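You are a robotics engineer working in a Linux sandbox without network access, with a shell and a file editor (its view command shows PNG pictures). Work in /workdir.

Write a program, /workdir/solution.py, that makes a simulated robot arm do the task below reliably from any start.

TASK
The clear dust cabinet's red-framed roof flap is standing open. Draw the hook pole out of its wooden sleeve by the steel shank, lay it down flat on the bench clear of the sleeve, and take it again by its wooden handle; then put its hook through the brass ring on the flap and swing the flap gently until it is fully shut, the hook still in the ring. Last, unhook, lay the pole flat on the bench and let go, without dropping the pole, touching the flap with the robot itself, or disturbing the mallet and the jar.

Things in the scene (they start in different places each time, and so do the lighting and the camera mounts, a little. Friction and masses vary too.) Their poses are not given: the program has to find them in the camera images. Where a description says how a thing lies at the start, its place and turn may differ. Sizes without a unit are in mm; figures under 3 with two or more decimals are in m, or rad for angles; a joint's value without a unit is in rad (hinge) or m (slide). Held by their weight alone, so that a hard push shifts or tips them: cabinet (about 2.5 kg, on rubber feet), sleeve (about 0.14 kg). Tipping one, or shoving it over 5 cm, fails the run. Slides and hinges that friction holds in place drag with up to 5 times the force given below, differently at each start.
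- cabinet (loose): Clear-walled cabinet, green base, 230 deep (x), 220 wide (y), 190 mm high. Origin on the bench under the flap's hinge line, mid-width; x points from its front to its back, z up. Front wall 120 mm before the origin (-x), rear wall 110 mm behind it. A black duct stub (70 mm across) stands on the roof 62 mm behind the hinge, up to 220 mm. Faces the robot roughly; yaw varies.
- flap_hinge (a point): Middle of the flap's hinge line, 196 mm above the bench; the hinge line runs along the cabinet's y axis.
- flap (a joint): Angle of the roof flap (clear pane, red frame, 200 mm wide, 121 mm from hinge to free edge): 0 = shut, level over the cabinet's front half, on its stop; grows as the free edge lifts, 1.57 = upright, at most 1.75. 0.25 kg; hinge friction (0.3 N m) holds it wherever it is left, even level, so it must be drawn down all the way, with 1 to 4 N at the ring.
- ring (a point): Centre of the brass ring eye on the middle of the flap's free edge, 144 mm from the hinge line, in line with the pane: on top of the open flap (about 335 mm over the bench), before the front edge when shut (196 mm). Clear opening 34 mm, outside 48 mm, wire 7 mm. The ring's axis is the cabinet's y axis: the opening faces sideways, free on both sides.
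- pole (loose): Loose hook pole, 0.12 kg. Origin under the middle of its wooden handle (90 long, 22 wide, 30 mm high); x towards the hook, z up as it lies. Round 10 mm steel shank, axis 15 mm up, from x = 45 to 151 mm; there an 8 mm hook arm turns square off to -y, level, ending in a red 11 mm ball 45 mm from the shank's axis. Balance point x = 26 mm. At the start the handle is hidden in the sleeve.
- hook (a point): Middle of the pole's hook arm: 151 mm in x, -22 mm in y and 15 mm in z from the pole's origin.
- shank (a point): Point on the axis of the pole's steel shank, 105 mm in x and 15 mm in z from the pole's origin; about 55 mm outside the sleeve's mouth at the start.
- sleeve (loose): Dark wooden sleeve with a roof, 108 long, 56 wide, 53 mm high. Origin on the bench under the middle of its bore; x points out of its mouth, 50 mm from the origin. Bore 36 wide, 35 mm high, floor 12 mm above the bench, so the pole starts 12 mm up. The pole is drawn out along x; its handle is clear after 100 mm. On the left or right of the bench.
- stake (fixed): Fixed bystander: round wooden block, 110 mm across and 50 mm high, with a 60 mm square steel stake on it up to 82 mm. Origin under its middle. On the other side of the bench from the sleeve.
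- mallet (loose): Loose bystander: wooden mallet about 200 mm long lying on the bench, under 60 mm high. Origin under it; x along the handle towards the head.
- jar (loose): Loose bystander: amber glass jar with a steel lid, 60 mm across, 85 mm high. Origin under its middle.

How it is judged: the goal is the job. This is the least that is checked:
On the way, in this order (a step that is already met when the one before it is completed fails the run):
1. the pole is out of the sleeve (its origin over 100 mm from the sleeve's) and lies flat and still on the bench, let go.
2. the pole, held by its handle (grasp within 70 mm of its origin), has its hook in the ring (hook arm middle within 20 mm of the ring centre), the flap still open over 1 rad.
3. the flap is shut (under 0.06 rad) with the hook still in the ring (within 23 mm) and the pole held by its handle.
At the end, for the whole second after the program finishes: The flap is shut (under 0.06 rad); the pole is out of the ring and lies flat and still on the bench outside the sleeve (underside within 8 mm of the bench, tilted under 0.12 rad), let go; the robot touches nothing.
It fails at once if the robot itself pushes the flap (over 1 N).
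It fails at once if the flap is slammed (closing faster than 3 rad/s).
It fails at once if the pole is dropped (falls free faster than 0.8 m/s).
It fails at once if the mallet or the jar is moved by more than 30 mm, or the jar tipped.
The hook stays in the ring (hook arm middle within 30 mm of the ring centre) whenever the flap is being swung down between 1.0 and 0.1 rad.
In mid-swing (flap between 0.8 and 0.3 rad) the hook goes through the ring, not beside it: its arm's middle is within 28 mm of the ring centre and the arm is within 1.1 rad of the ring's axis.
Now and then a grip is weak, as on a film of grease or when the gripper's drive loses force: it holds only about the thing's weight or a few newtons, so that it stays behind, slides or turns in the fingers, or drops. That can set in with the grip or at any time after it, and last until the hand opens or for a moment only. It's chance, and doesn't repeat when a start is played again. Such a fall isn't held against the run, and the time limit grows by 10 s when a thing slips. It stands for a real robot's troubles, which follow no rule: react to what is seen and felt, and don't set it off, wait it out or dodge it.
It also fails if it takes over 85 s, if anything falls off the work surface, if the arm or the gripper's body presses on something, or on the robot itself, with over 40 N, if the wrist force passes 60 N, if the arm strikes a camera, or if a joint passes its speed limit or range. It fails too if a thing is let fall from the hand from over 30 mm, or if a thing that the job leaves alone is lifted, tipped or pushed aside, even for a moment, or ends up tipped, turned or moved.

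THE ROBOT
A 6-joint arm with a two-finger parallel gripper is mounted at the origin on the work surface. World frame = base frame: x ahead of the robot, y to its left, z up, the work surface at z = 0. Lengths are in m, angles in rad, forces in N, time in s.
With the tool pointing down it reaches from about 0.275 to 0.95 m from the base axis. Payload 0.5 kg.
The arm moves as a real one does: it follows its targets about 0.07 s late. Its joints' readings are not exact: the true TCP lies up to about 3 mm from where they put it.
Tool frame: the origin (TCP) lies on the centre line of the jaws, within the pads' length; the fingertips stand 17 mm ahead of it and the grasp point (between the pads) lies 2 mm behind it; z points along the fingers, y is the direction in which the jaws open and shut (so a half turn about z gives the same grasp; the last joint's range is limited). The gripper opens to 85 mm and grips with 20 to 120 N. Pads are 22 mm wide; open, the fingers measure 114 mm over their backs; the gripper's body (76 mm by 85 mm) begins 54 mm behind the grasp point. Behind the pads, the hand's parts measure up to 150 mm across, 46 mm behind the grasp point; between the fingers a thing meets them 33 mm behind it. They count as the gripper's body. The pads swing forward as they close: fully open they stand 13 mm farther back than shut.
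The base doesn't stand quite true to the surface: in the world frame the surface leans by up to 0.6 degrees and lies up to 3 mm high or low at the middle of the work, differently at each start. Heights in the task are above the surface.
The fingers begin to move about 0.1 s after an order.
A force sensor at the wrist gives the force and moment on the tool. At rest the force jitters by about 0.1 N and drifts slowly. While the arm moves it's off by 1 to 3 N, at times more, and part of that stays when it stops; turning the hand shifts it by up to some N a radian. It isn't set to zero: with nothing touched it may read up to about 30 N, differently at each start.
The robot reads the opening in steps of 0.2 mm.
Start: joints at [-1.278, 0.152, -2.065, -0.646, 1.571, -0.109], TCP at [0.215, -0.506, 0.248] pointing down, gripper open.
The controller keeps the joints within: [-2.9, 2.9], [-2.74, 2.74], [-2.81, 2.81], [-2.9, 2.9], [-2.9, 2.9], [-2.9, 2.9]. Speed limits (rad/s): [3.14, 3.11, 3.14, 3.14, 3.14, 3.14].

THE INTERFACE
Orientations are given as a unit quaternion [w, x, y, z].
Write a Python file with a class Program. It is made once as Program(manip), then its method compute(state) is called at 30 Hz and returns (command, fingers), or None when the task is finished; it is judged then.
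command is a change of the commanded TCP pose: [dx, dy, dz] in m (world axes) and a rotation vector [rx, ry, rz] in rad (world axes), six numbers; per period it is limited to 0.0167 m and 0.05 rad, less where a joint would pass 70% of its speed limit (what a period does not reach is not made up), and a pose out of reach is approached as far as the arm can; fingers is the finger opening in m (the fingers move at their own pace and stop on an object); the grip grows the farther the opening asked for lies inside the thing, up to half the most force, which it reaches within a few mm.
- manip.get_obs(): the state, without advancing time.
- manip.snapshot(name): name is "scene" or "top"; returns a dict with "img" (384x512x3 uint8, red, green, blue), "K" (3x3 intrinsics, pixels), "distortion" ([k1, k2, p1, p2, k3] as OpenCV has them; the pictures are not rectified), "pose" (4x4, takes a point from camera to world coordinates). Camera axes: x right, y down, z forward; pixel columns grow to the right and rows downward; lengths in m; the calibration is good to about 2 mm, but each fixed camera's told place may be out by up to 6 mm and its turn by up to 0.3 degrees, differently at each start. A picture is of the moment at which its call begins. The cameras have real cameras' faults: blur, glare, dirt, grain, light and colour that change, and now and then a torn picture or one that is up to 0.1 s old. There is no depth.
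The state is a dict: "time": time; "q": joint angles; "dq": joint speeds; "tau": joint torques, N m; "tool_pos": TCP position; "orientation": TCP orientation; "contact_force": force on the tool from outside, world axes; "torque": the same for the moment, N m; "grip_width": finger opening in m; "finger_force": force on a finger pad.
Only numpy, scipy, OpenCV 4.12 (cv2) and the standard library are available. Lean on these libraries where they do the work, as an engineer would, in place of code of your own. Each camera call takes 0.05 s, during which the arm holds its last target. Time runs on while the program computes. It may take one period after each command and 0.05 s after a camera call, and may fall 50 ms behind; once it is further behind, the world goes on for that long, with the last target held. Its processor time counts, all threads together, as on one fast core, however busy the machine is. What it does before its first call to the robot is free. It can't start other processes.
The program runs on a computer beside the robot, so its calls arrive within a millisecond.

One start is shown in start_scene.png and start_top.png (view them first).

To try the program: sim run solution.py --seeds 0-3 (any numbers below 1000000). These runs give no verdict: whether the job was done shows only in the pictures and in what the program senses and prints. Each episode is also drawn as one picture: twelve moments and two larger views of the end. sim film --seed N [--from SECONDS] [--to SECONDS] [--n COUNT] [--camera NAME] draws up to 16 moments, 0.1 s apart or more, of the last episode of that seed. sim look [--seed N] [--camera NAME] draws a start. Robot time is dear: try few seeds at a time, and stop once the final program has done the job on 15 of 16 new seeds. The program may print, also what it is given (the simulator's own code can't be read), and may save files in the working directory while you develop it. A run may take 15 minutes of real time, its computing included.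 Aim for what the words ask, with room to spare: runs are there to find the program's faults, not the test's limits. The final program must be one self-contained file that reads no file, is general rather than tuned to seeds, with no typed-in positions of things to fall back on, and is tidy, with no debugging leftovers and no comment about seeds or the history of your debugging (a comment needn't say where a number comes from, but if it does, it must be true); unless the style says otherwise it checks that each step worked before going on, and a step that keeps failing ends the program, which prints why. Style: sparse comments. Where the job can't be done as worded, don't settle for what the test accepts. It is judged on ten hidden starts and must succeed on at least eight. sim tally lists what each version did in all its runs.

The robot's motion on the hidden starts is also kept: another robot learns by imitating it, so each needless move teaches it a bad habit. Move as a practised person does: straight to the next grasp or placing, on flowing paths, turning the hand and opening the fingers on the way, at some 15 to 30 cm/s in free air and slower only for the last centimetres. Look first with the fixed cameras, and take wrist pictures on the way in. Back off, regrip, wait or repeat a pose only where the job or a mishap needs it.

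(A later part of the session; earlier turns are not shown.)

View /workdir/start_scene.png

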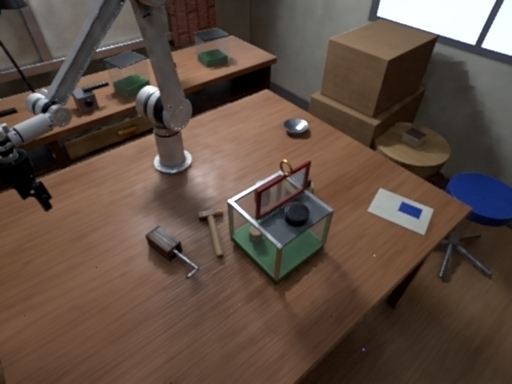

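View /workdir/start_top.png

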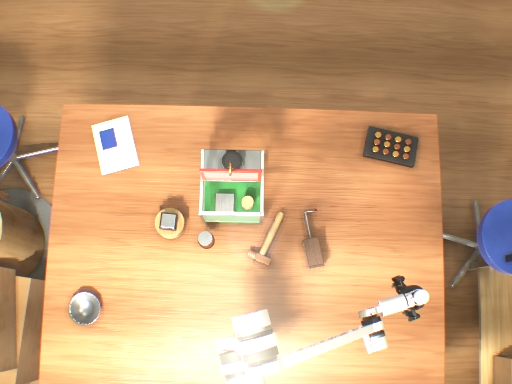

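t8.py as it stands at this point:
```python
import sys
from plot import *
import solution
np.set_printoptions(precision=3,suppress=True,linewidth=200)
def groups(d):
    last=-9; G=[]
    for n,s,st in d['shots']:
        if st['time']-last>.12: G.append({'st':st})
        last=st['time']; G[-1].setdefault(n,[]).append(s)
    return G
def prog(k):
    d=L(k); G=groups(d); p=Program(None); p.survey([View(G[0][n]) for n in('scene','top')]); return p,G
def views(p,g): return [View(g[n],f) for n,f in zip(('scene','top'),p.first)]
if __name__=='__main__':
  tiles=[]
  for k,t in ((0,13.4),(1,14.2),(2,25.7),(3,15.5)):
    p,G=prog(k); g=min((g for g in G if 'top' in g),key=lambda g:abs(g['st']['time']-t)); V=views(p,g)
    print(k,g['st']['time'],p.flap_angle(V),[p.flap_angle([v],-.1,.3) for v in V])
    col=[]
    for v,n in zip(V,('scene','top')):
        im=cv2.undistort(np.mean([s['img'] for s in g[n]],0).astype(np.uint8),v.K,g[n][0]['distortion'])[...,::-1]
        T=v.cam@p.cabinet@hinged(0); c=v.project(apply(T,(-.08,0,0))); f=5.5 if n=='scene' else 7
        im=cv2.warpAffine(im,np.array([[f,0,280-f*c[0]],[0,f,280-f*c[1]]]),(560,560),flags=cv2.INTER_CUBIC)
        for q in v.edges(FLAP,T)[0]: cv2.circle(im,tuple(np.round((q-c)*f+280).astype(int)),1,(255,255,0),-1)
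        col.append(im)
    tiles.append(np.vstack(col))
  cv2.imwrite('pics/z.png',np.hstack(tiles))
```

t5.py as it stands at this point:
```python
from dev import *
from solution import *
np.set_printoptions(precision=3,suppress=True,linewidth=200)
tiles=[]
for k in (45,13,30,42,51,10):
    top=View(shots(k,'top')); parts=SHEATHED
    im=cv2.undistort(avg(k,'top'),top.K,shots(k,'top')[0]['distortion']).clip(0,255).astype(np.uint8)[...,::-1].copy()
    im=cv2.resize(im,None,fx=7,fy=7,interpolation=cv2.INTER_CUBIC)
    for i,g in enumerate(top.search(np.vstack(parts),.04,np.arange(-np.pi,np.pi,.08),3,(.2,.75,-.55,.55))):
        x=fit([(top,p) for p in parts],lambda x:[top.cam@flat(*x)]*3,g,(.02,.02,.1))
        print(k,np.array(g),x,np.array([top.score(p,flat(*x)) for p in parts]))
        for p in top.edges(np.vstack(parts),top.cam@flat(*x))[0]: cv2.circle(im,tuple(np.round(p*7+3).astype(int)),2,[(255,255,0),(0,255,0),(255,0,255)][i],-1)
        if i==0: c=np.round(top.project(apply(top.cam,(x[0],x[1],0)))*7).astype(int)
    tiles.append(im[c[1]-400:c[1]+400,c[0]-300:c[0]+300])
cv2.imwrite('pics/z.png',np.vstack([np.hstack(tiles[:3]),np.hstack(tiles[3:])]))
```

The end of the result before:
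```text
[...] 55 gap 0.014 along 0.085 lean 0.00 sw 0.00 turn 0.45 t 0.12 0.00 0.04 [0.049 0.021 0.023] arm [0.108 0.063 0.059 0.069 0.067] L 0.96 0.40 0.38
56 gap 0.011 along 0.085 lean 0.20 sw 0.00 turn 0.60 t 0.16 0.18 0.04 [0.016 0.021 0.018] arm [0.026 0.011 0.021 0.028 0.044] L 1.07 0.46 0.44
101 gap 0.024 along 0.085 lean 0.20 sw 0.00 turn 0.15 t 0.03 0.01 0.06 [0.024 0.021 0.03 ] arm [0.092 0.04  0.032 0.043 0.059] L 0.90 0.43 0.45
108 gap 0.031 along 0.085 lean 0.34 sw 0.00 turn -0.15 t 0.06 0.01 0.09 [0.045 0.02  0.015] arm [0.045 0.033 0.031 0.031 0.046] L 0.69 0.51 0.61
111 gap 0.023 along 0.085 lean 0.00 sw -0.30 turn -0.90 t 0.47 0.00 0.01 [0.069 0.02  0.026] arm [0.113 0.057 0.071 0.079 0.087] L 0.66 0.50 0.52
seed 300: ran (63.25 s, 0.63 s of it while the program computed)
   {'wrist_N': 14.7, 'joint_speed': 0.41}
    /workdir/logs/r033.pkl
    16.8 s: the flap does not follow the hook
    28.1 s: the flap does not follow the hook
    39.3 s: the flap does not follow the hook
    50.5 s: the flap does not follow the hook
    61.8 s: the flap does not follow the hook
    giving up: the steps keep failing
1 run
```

```bash
cd /workdir && export OMP_NUM_THREADS=1 OPENBLAS_NUM_THREADS=1; python plot.py 33 0 30; ls -t pics | head -3; sim film --seed 300 --from 11 --to 18 --n 8 --camera scene
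```

View /workdir/pics/p.png

```text
p.png
film_96_300.png
z.png
picture: /workdir/pics/part_3_300.png
```

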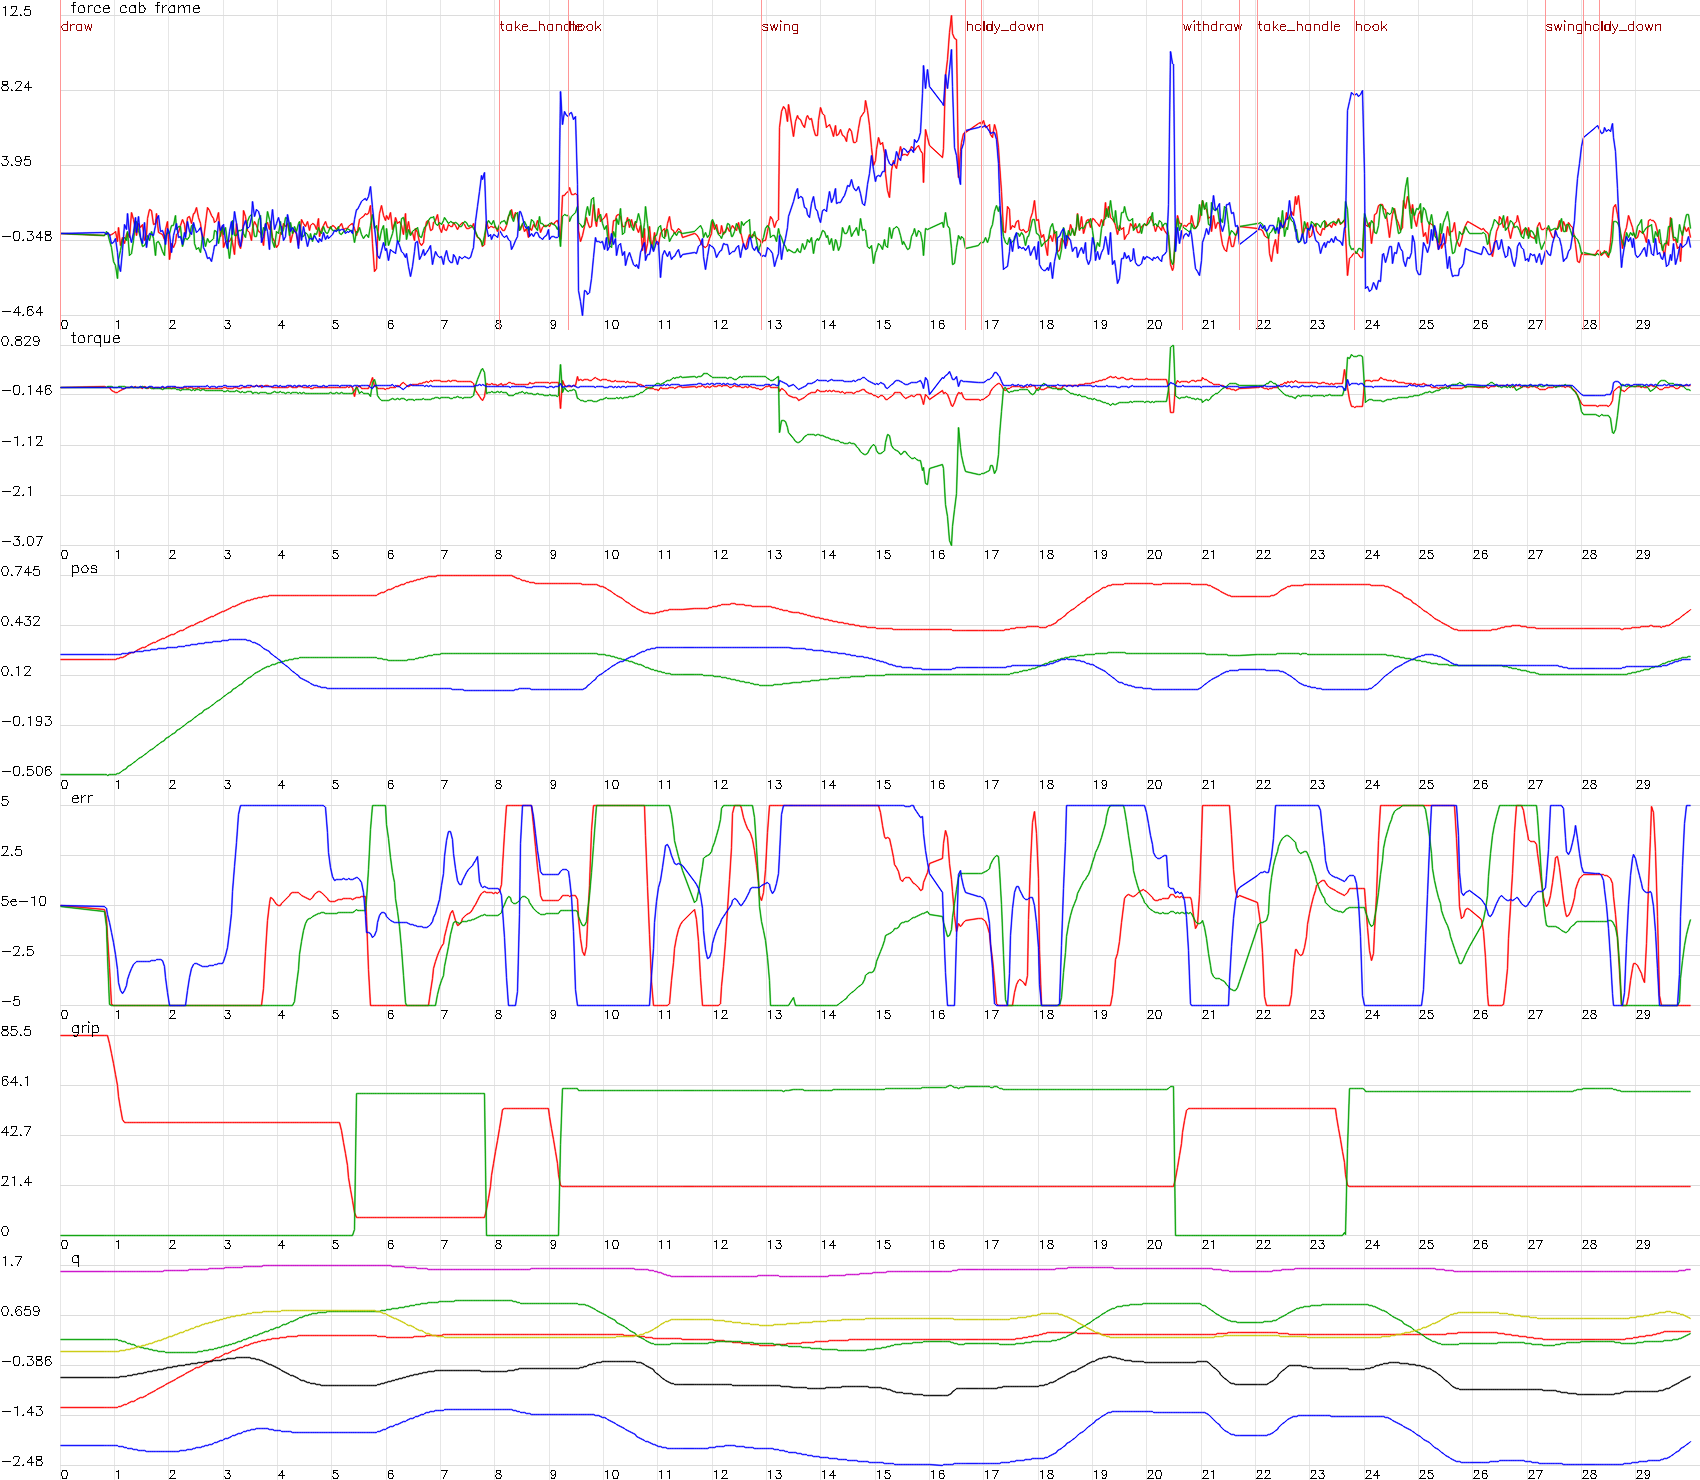

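```bash
cd /workdir && cat > t23.py <<'E'
from t8 import *
k=int(sys.argv[1]); p,G=prog(k); print('start angle',p.angle, p.cabinet[:3,3]); c0=p.cabinet.copy()
tiles=[]
for g in G[1:]:
    if 'top' not in g or 'scene' not in g: continue
    V=views(p,g); p.cabinet=c0.copy(); a=p.flap_angle(V); e=[p.flap_angle([v],-.1,.3) for v in V]
    mv=fit([(v,CABINET) for v in V],lambda x:[v.cam@p.cabinet@flat(*x) for v in V],(0,0,0),(.01,.01,.05),(5,3,1.5))
    print('%.1f'%g['st']['time'],'%.3f'%a,np.array(e),mv*1000,[round(V[0].score(FLAP,p.cabinet@hinged(x)),2) for x in (-.04,0,.04,.08,.12)])
    if a<.3 and len(tiles)<3:
        col=[]
        for v,n in zip(V,('scene','top')):
            im=cv2.undistort(np.mean([s['img'] for s in g[n]],0).astype(np.uint8),v.K,g[n][0]['distortion'])[...,::-1]
            T=v.cam@p.cabinet@hinged(0); c=v.project(apply(T,(-.06,0,0))); f=6 if n=='scene' else 7
            im=cv2.warpAffine(im,np.array([[f,0,320-f*c[0]],[0,f,320-f*c[1]]]),(640,640),flags=cv2.INTER_CUBIC)
            if len(tiles)!=1:
              for q in v.edges(FLAP,T)[0]: cv2.circle(im,tuple(np.round((q-c)*f+320).astype(int)),1,(255,255,0),-1)
              for q in v.edges(CABINET,v.cam@p.cabinet)[0]: cv2.circle(im,tuple(np.round((q-c)*f+320).astype(int)),1,(0,255,255),-1)
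            col.append(im)
        tiles.append(np.vstack(col))
cv2.imwrite('pics/z.png',np.hstack(tiles))
E
export OMP_NUM_THREADS=1 OPENBLAS_NUM_THREADS=1; python t23.py 33
```

View /workdir/pics/z.png

```text
start angle 1.548064267716215 [ 0.639 -0.009  0.   ]
11.4 1.539 [ 0.013 -0.195] [ 0.054 -0.328  2.161] [0.18, 0.32, 0.24, 0.12, 0.07]
16.0 0.061 [ 0.076 -0.048] [-0.696  0.022  1.843] [0.12, 0.15, 0.26, 0.32, 0.28]
16.7 0.065 [ 0.076 -0.051] [-0.811 -0.001  2.701] [0.13, 0.16, 0.29, 0.35, 0.31]
21.7 0.062 [ 0.073 -0.043] [-0.711 -0.166  2.007] [0.13, 0.17, 0.32, 0.38, 0.33]
25.9 0.061 [ 0.074 -0.046] [-0.746 -0.006  1.365] [0.15, 0.18, 0.33, 0.37, 0.32]
28.0 0.063 [ 0.078 -0.041] [-0.717  0.02   1.787] [0.14, 0.15, 0.29, 0.36, 0.33]
32.9 0.062 [ 0.073 -0.044] [-0.732 -0.182  2.052] [0.14, 0.16, 0.31, 0.38, 0.33]
37.1 0.061 [ 0.071 -0.041] [-0.749 -0.025  1.791] [0.14, 0.18, 0.33, 0.37, 0.32]
39.2 0.064 [ 0.078 -0.045] [-0.66   0.015  1.646] [0.13, 0.15, 0.29, 0.35, 0.31]
44.1 0.062 [ 0.073 -0.044] [-0.737 -0.174  1.625] [0.13, 0.15, 0.31, 0.38, 0.33]
48.3 0.061 [ 0.074 -0.046] [-0.762 -0.016  1.557] [0.14, 0.18, 0.32, 0.38, 0.33]
50.4 0.063 [ 0.072 -0.04 ] [-0.781  0.041  1.549] [0.13, 0.17, 0.32, 0.36, 0.32]
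55.3 0.062 [ 0.073 -0.044] [-0.708 -0.169  1.879] [0.13, 0.16, 0.31, 0.38, 0.33]
59.6 0.061 [ 0.073 -0.045] [-0.749 -0.035  1.867] [0.14, 0.17, 0.34, 0.38, 0.31]
61.7 0.064 [ 0.079 -0.046] [-0.731 -0.002  2.133] [0.15, 0.17, 0.3, 0.36, 0.32]
```

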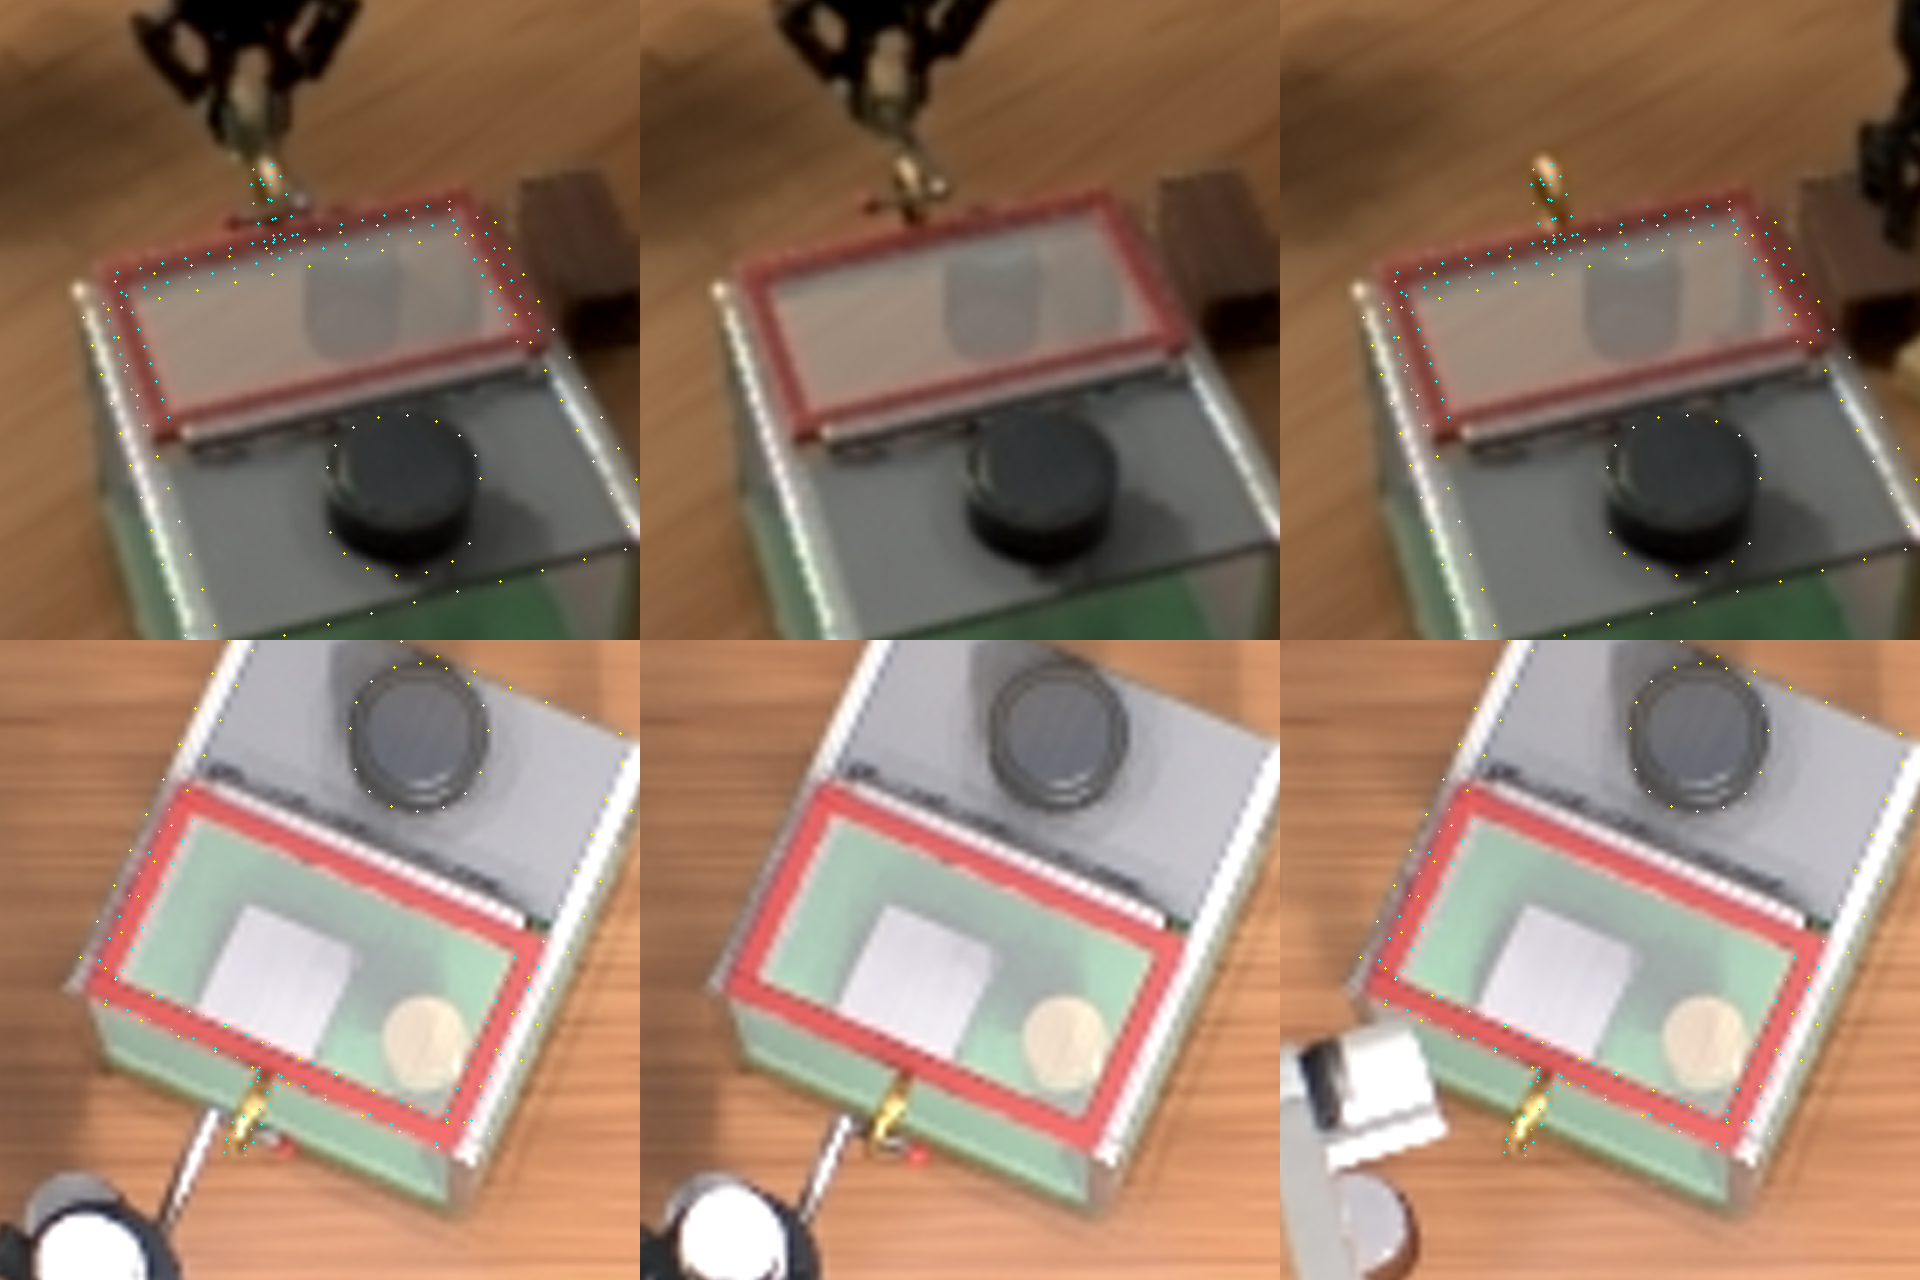

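```bash
cd /workdir && cat > t24.py <<'E'
from t8 import *
import pickle,os
D=[]
for k in range(1,34):
    try: p,G=prog(k)
    except Exception: continue
    g=G[-1]
    if 'top' not in g or 'scene' not in g: continue
    V=views(p,g)
    if p.flap_angle(V)>.12: continue
    D.append((k,p,V))
print(len(D))
# red profile along the flap's x, averaged over runs
xs=np.arange(-.14,.02,.002); ys=np.r_[np.arange(-.07,-.015,.005),np.arange(.02,.075,.005)]
for i in (0,1):
    pr=[]
    for k,p,V in D:
        v=V[i]; pts=np.array([[(x,y,0) for y in ys] for x in xs])
        pr.append(v.sample(v.project(apply(v.cam@p.cabinet@hinged(0),pts)))[...,RED].mean(1))
    pr=np.mean(pr,0); print(' '.join('%d:%.2f'%(round(x*1000),r) for x,r in zip(xs,pr) if x<-.1 or x>-.025))
tiles=[]
for k,p,V in D[::3][:8]:
    d=L(k);G=groups(d);col=[]
    for g,a in((G[0],p.angle),(G[-1],0)):
      for v,n in zip(V,('scene','top')):
        im=cv2.undistort(np.mean([s['img'] for s in g[n]],0).astype(np.uint8),v.K,g[n][0]['distortion'])[...,::-1]
        T=v.cam@p.cabinet@hinged(a); c=v.project(apply(T,(-.04,0,0))); f=3
        col.append(cv2.warpAffine(im,np.array([[f,0,120-f*c[0]],[0,f,120-f*c[1]]]),(240,240),flags=cv2.INTER_CUBIC))
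    tiles.append(np.vstack(col))
cv2.imwrite('pics/z.png',np.hstack(tiles))
E
export OMP_NUM_THREADS=1 OPENBLAS_NUM_THREADS=1; python t24.py
```

View /workdir/pics/z.png

```text
28
-140:0.18 -138:0.20 -136:0.22 -134:0.24 -132:0.27 -130:0.30 -128:0.34 -126:0.38 -124:0.41 -122:0.45 -120:0.47 -118:0.48 -116:0.46 -114:0.42 -112:0.36 -110:0.28 -108:0.20 -106:0.13 -104:0.08 -102:0.04 -24:0.10 -22:0.15 -20:0.20 -18:0.26 -16:0.32 -14:0.36 -12:0.36 -10:0.31 -8:0.23 -6:0.16 -4:0.11 -2:0.07 0:0.03 2:0.00 4:-0.03 6:-0.05 8:-0.07 10:-0.07 12:-0.08 14:-0.08 16:-0.08 18:-0.08
-140:-0.28 -138:-0.28 -136:-0.28 -134:-0.27 -132:-0.26 -130:-0.23 -128:-0.16 -126:-0.03 -124:0.16 -122:0.39 -120:0.63 -118:0.81 -116:0.90 -114:0.86 -112:0.71 -110:0.46 -108:0.21 -106:0.05 -104:-0.03 -102:-0.07 -24:-0.17 -22:-0.11 -20:-0.00 -18:0.15 -16:0.36 -14:0.59 -12:0.76 -10:0.79 -8:0.67 -6:0.44 -4:0.22 -2:0.10 0:0.05 2:0.04 4:0.04 6:0.03 8:0.01 10:-0.01 12:-0.02 14:-0.03 16:-0.04 18:-0.04
```

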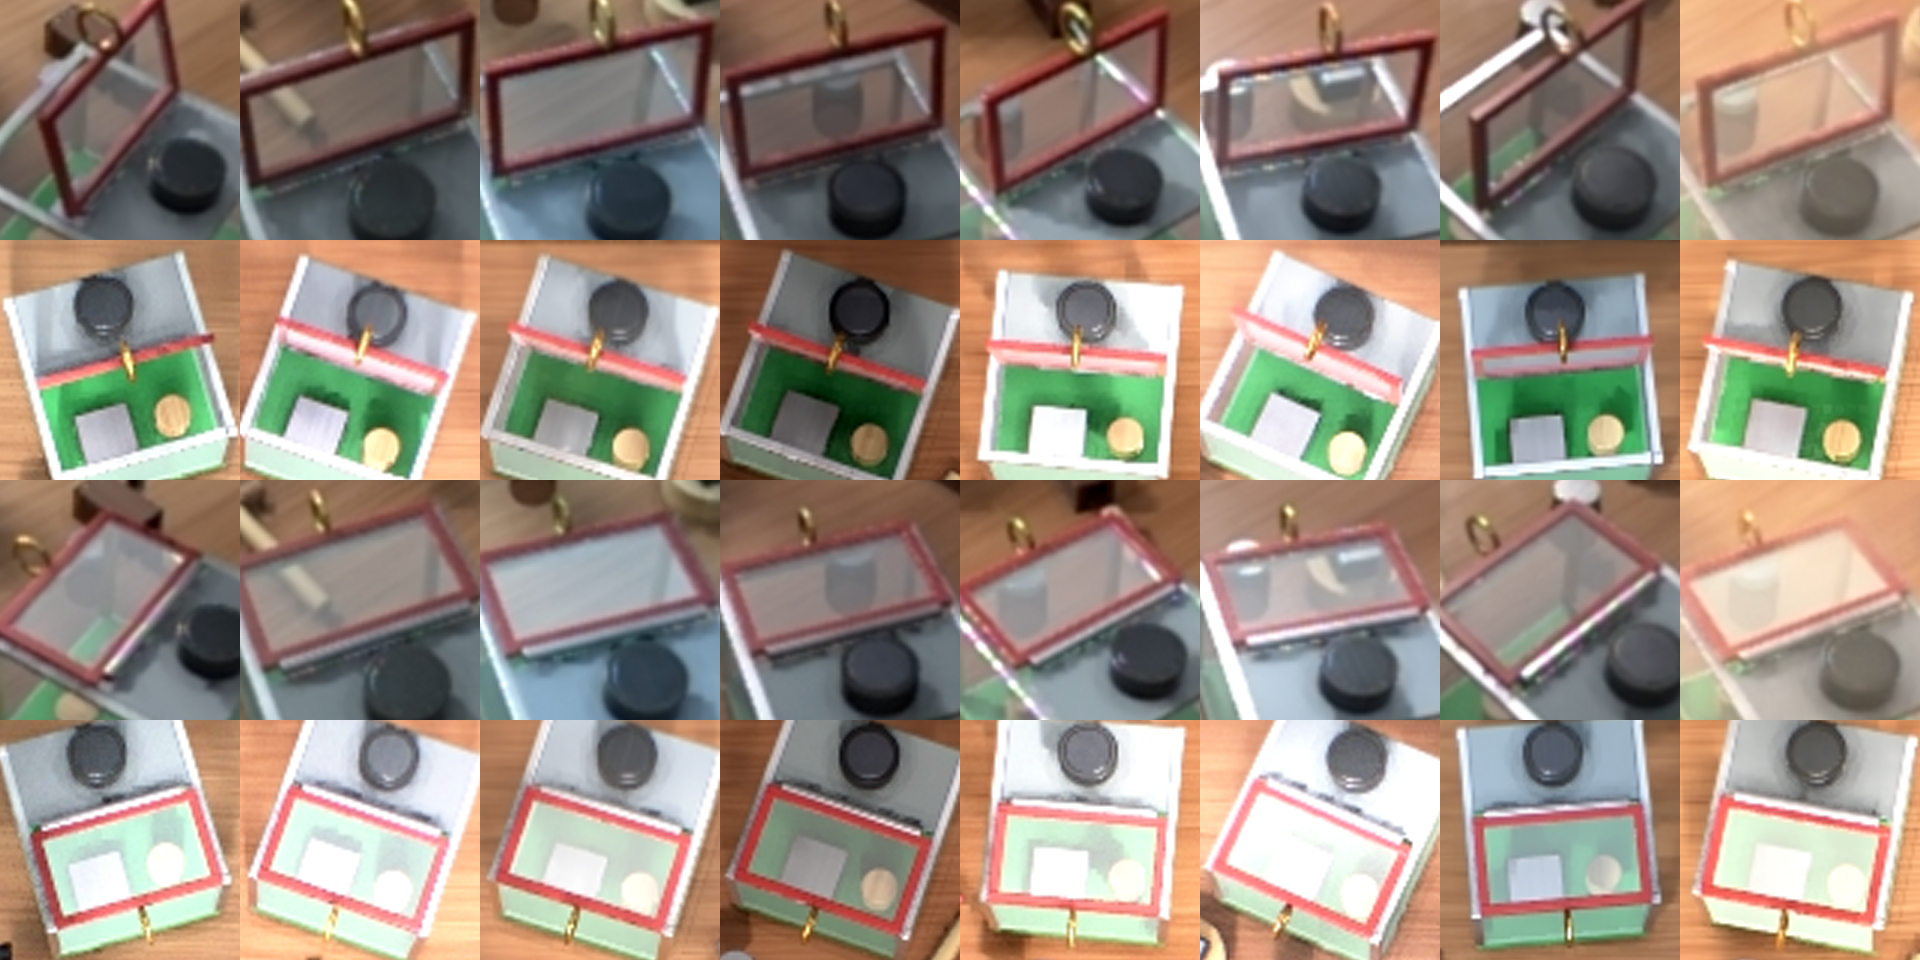

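```bash
cd /workdir && cat > t25.py <<'E'
from t8 import *
F0=solution.FLAP.copy(); HB=bar((-0.0105,-.09,0),(-0.0105,.09,0),16,RED,section=(.0055,.003)); F1=np.r_[F0,HB]
def ang(p,V,F,sg):
    a=max(np.arange(-.06,1.8,.04),key=lambda a:sum(v.score(F,p.cabinet@hinged(a),2) for v in V))
    return fit([(v,F) for v in V],lambda x:[frame((*x[1+2*i:3+2*i],0))@v.cam@p.cabinet@hinged(x[0]) for i,v in enumerate(V)],[a,0,0,0,0],[.1]+4*[sg],(2.5,2,1.5))[0]
R=[]
for k in range(1,34):
    row=[];cab=[]
    for F in(F0,F1):
        solution.FLAP=F
        try: p,G=prog(k)
        except Exception: break
        g=G[-1]
        if 'top' not in g or 'scene' not in g: break
        V=views(p,g)
        if p.flap_angle(V)>.12: break
        row+=[ang(p,V,F0,1e-6),ang(p,V,F1,1e-6),ang(p,V,F1,.004)]; cab.append(apply(p.cabinet@hinged(p.angle),RING))
    else: R.append(row); print(k,np.array(row),1000*(cab[1]-cab[0]))
R=np.array(R); print(R.mean(0),R.std(0),R.max(0),R.min(0),sep='\n')
E
export OMP_NUM_THREADS=1 OPENBLAS_NUM_THREADS=1; python t25.py
```

```text
1 [ 0.006  0.006 -0.012 -0.     0.004 -0.015] [-0.131 -0.568 -0.286]
3 [-0.009 -0.008 -0.02  -0.025 -0.016 -0.02 ] [-0.168  0.001 -0.247]
4 [ 0.    -0.004 -0.006  0.012  0.011 -0.031] [-2.455  1.477  0.691]
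5 [ 0.013  0.012 -0.012  0.022  0.022 -0.012] [ 0.704 -0.344  0.476]
6 [-0.022 -0.022 -0.08  -0.011 -0.011 -0.06 ] [ 0.842  0.035 -0.462]
8 [-0.047 -0.051 -0.049 -0.037 -0.036 -0.044] [0.271 0.243 0.18 ]
9 [ 0.029  0.024 -0.014  0.023  0.02  -0.014] [-0.629 -0.228  0.495]
10 [ 0.017  0.014 -0.009  0.026  0.025 -0.006] [-0.092  0.296 -0.143]
12 [ 0.007  0.008 -0.001  0.009  0.01  -0.001] [0.115 0.104 0.07 ]
13 [-0.006 -0.008 -0.028  0.003  0.    -0.028] [ 0.584 -0.672 -0.037]
14 [0.018 0.018 0.006 0.027 0.028 0.01 ] [ 0.609  0.121 -0.122]
15 [-0.01  -0.011 -0.036 -0.004 -0.006 -0.019] [-0.051  0.405 -0.134]
16 [ 0.016  0.015 -0.014  0.024  0.023 -0.012] [ 0.635 -0.375  0.195]
17 [ 0.007  0.007 -0.002  0.009  0.01  -0.001] [0.115 0.104 0.07 ]
18 [-0.002 -0.005 -0.     0.    -0.002 -0.001] [0.08  0.096 0.042]
21 [ 0.014  0.009 -0.042  0.022  0.02  -0.04 ] [ 0.615  0.073 -0.074]
22 [-0.015 -0.016 -0.027 -0.014 -0.015 -0.028] [ 0.173 -0.127  0.147]
23 [-0.012 -0.014 -0.031 -0.006 -0.008 -0.03 ] [ 0.586 -0.608  0.048]
24 [-0.027 -0.031 -0.046 -0.025 -0.027 -0.046] [0.072 0.079 0.008]
25 [0.01  0.009 0.01  0.013 0.011 0.009] [ 0.28  -0.03  -0.059]
26 [0.01  0.01  0.011 0.011 0.011 0.011] [0.094 0.027 0.088]
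27 [ 0.009  0.007 -0.009  0.014  0.01  -0.008] [ 0.164  0.109 -0.125]
28 [ 0.033  0.032 -0.006  0.034  0.036 -0.006] [-0.119 -0.131 -0.192]
29 [ 0.018  0.017 -0.006  0.026  0.025 -0.005] [ 0.432  0.01  -0.092]
30 [-0.004 -0.005 -0.019 -0.001 -0.003 -0.021] [ 0.016 -0.241  0.139]
31 [ 0.005  0.004 -0.013  0.011  0.011 -0.013] [ 0.694 -1.174  0.465]
32 [ 0.004  0.003 -0.014  0.01   0.009 -0.014] [ 0.694 -1.174  0.465]
33 [ 0.064  0.062 -0.011  0.073  0.069 -0.009] [-27.203  15.699  -5.309]
[ 0.004  0.003 -0.017  0.009  0.008 -0.016]
[0.02  0.02  0.02  0.021 0.02  0.017]
[0.064 0.062 0.011 0.073 0.069 0.011]
[-0.047 -0.051 -0.08  -0.037 -0.036 -0.06 ]
```

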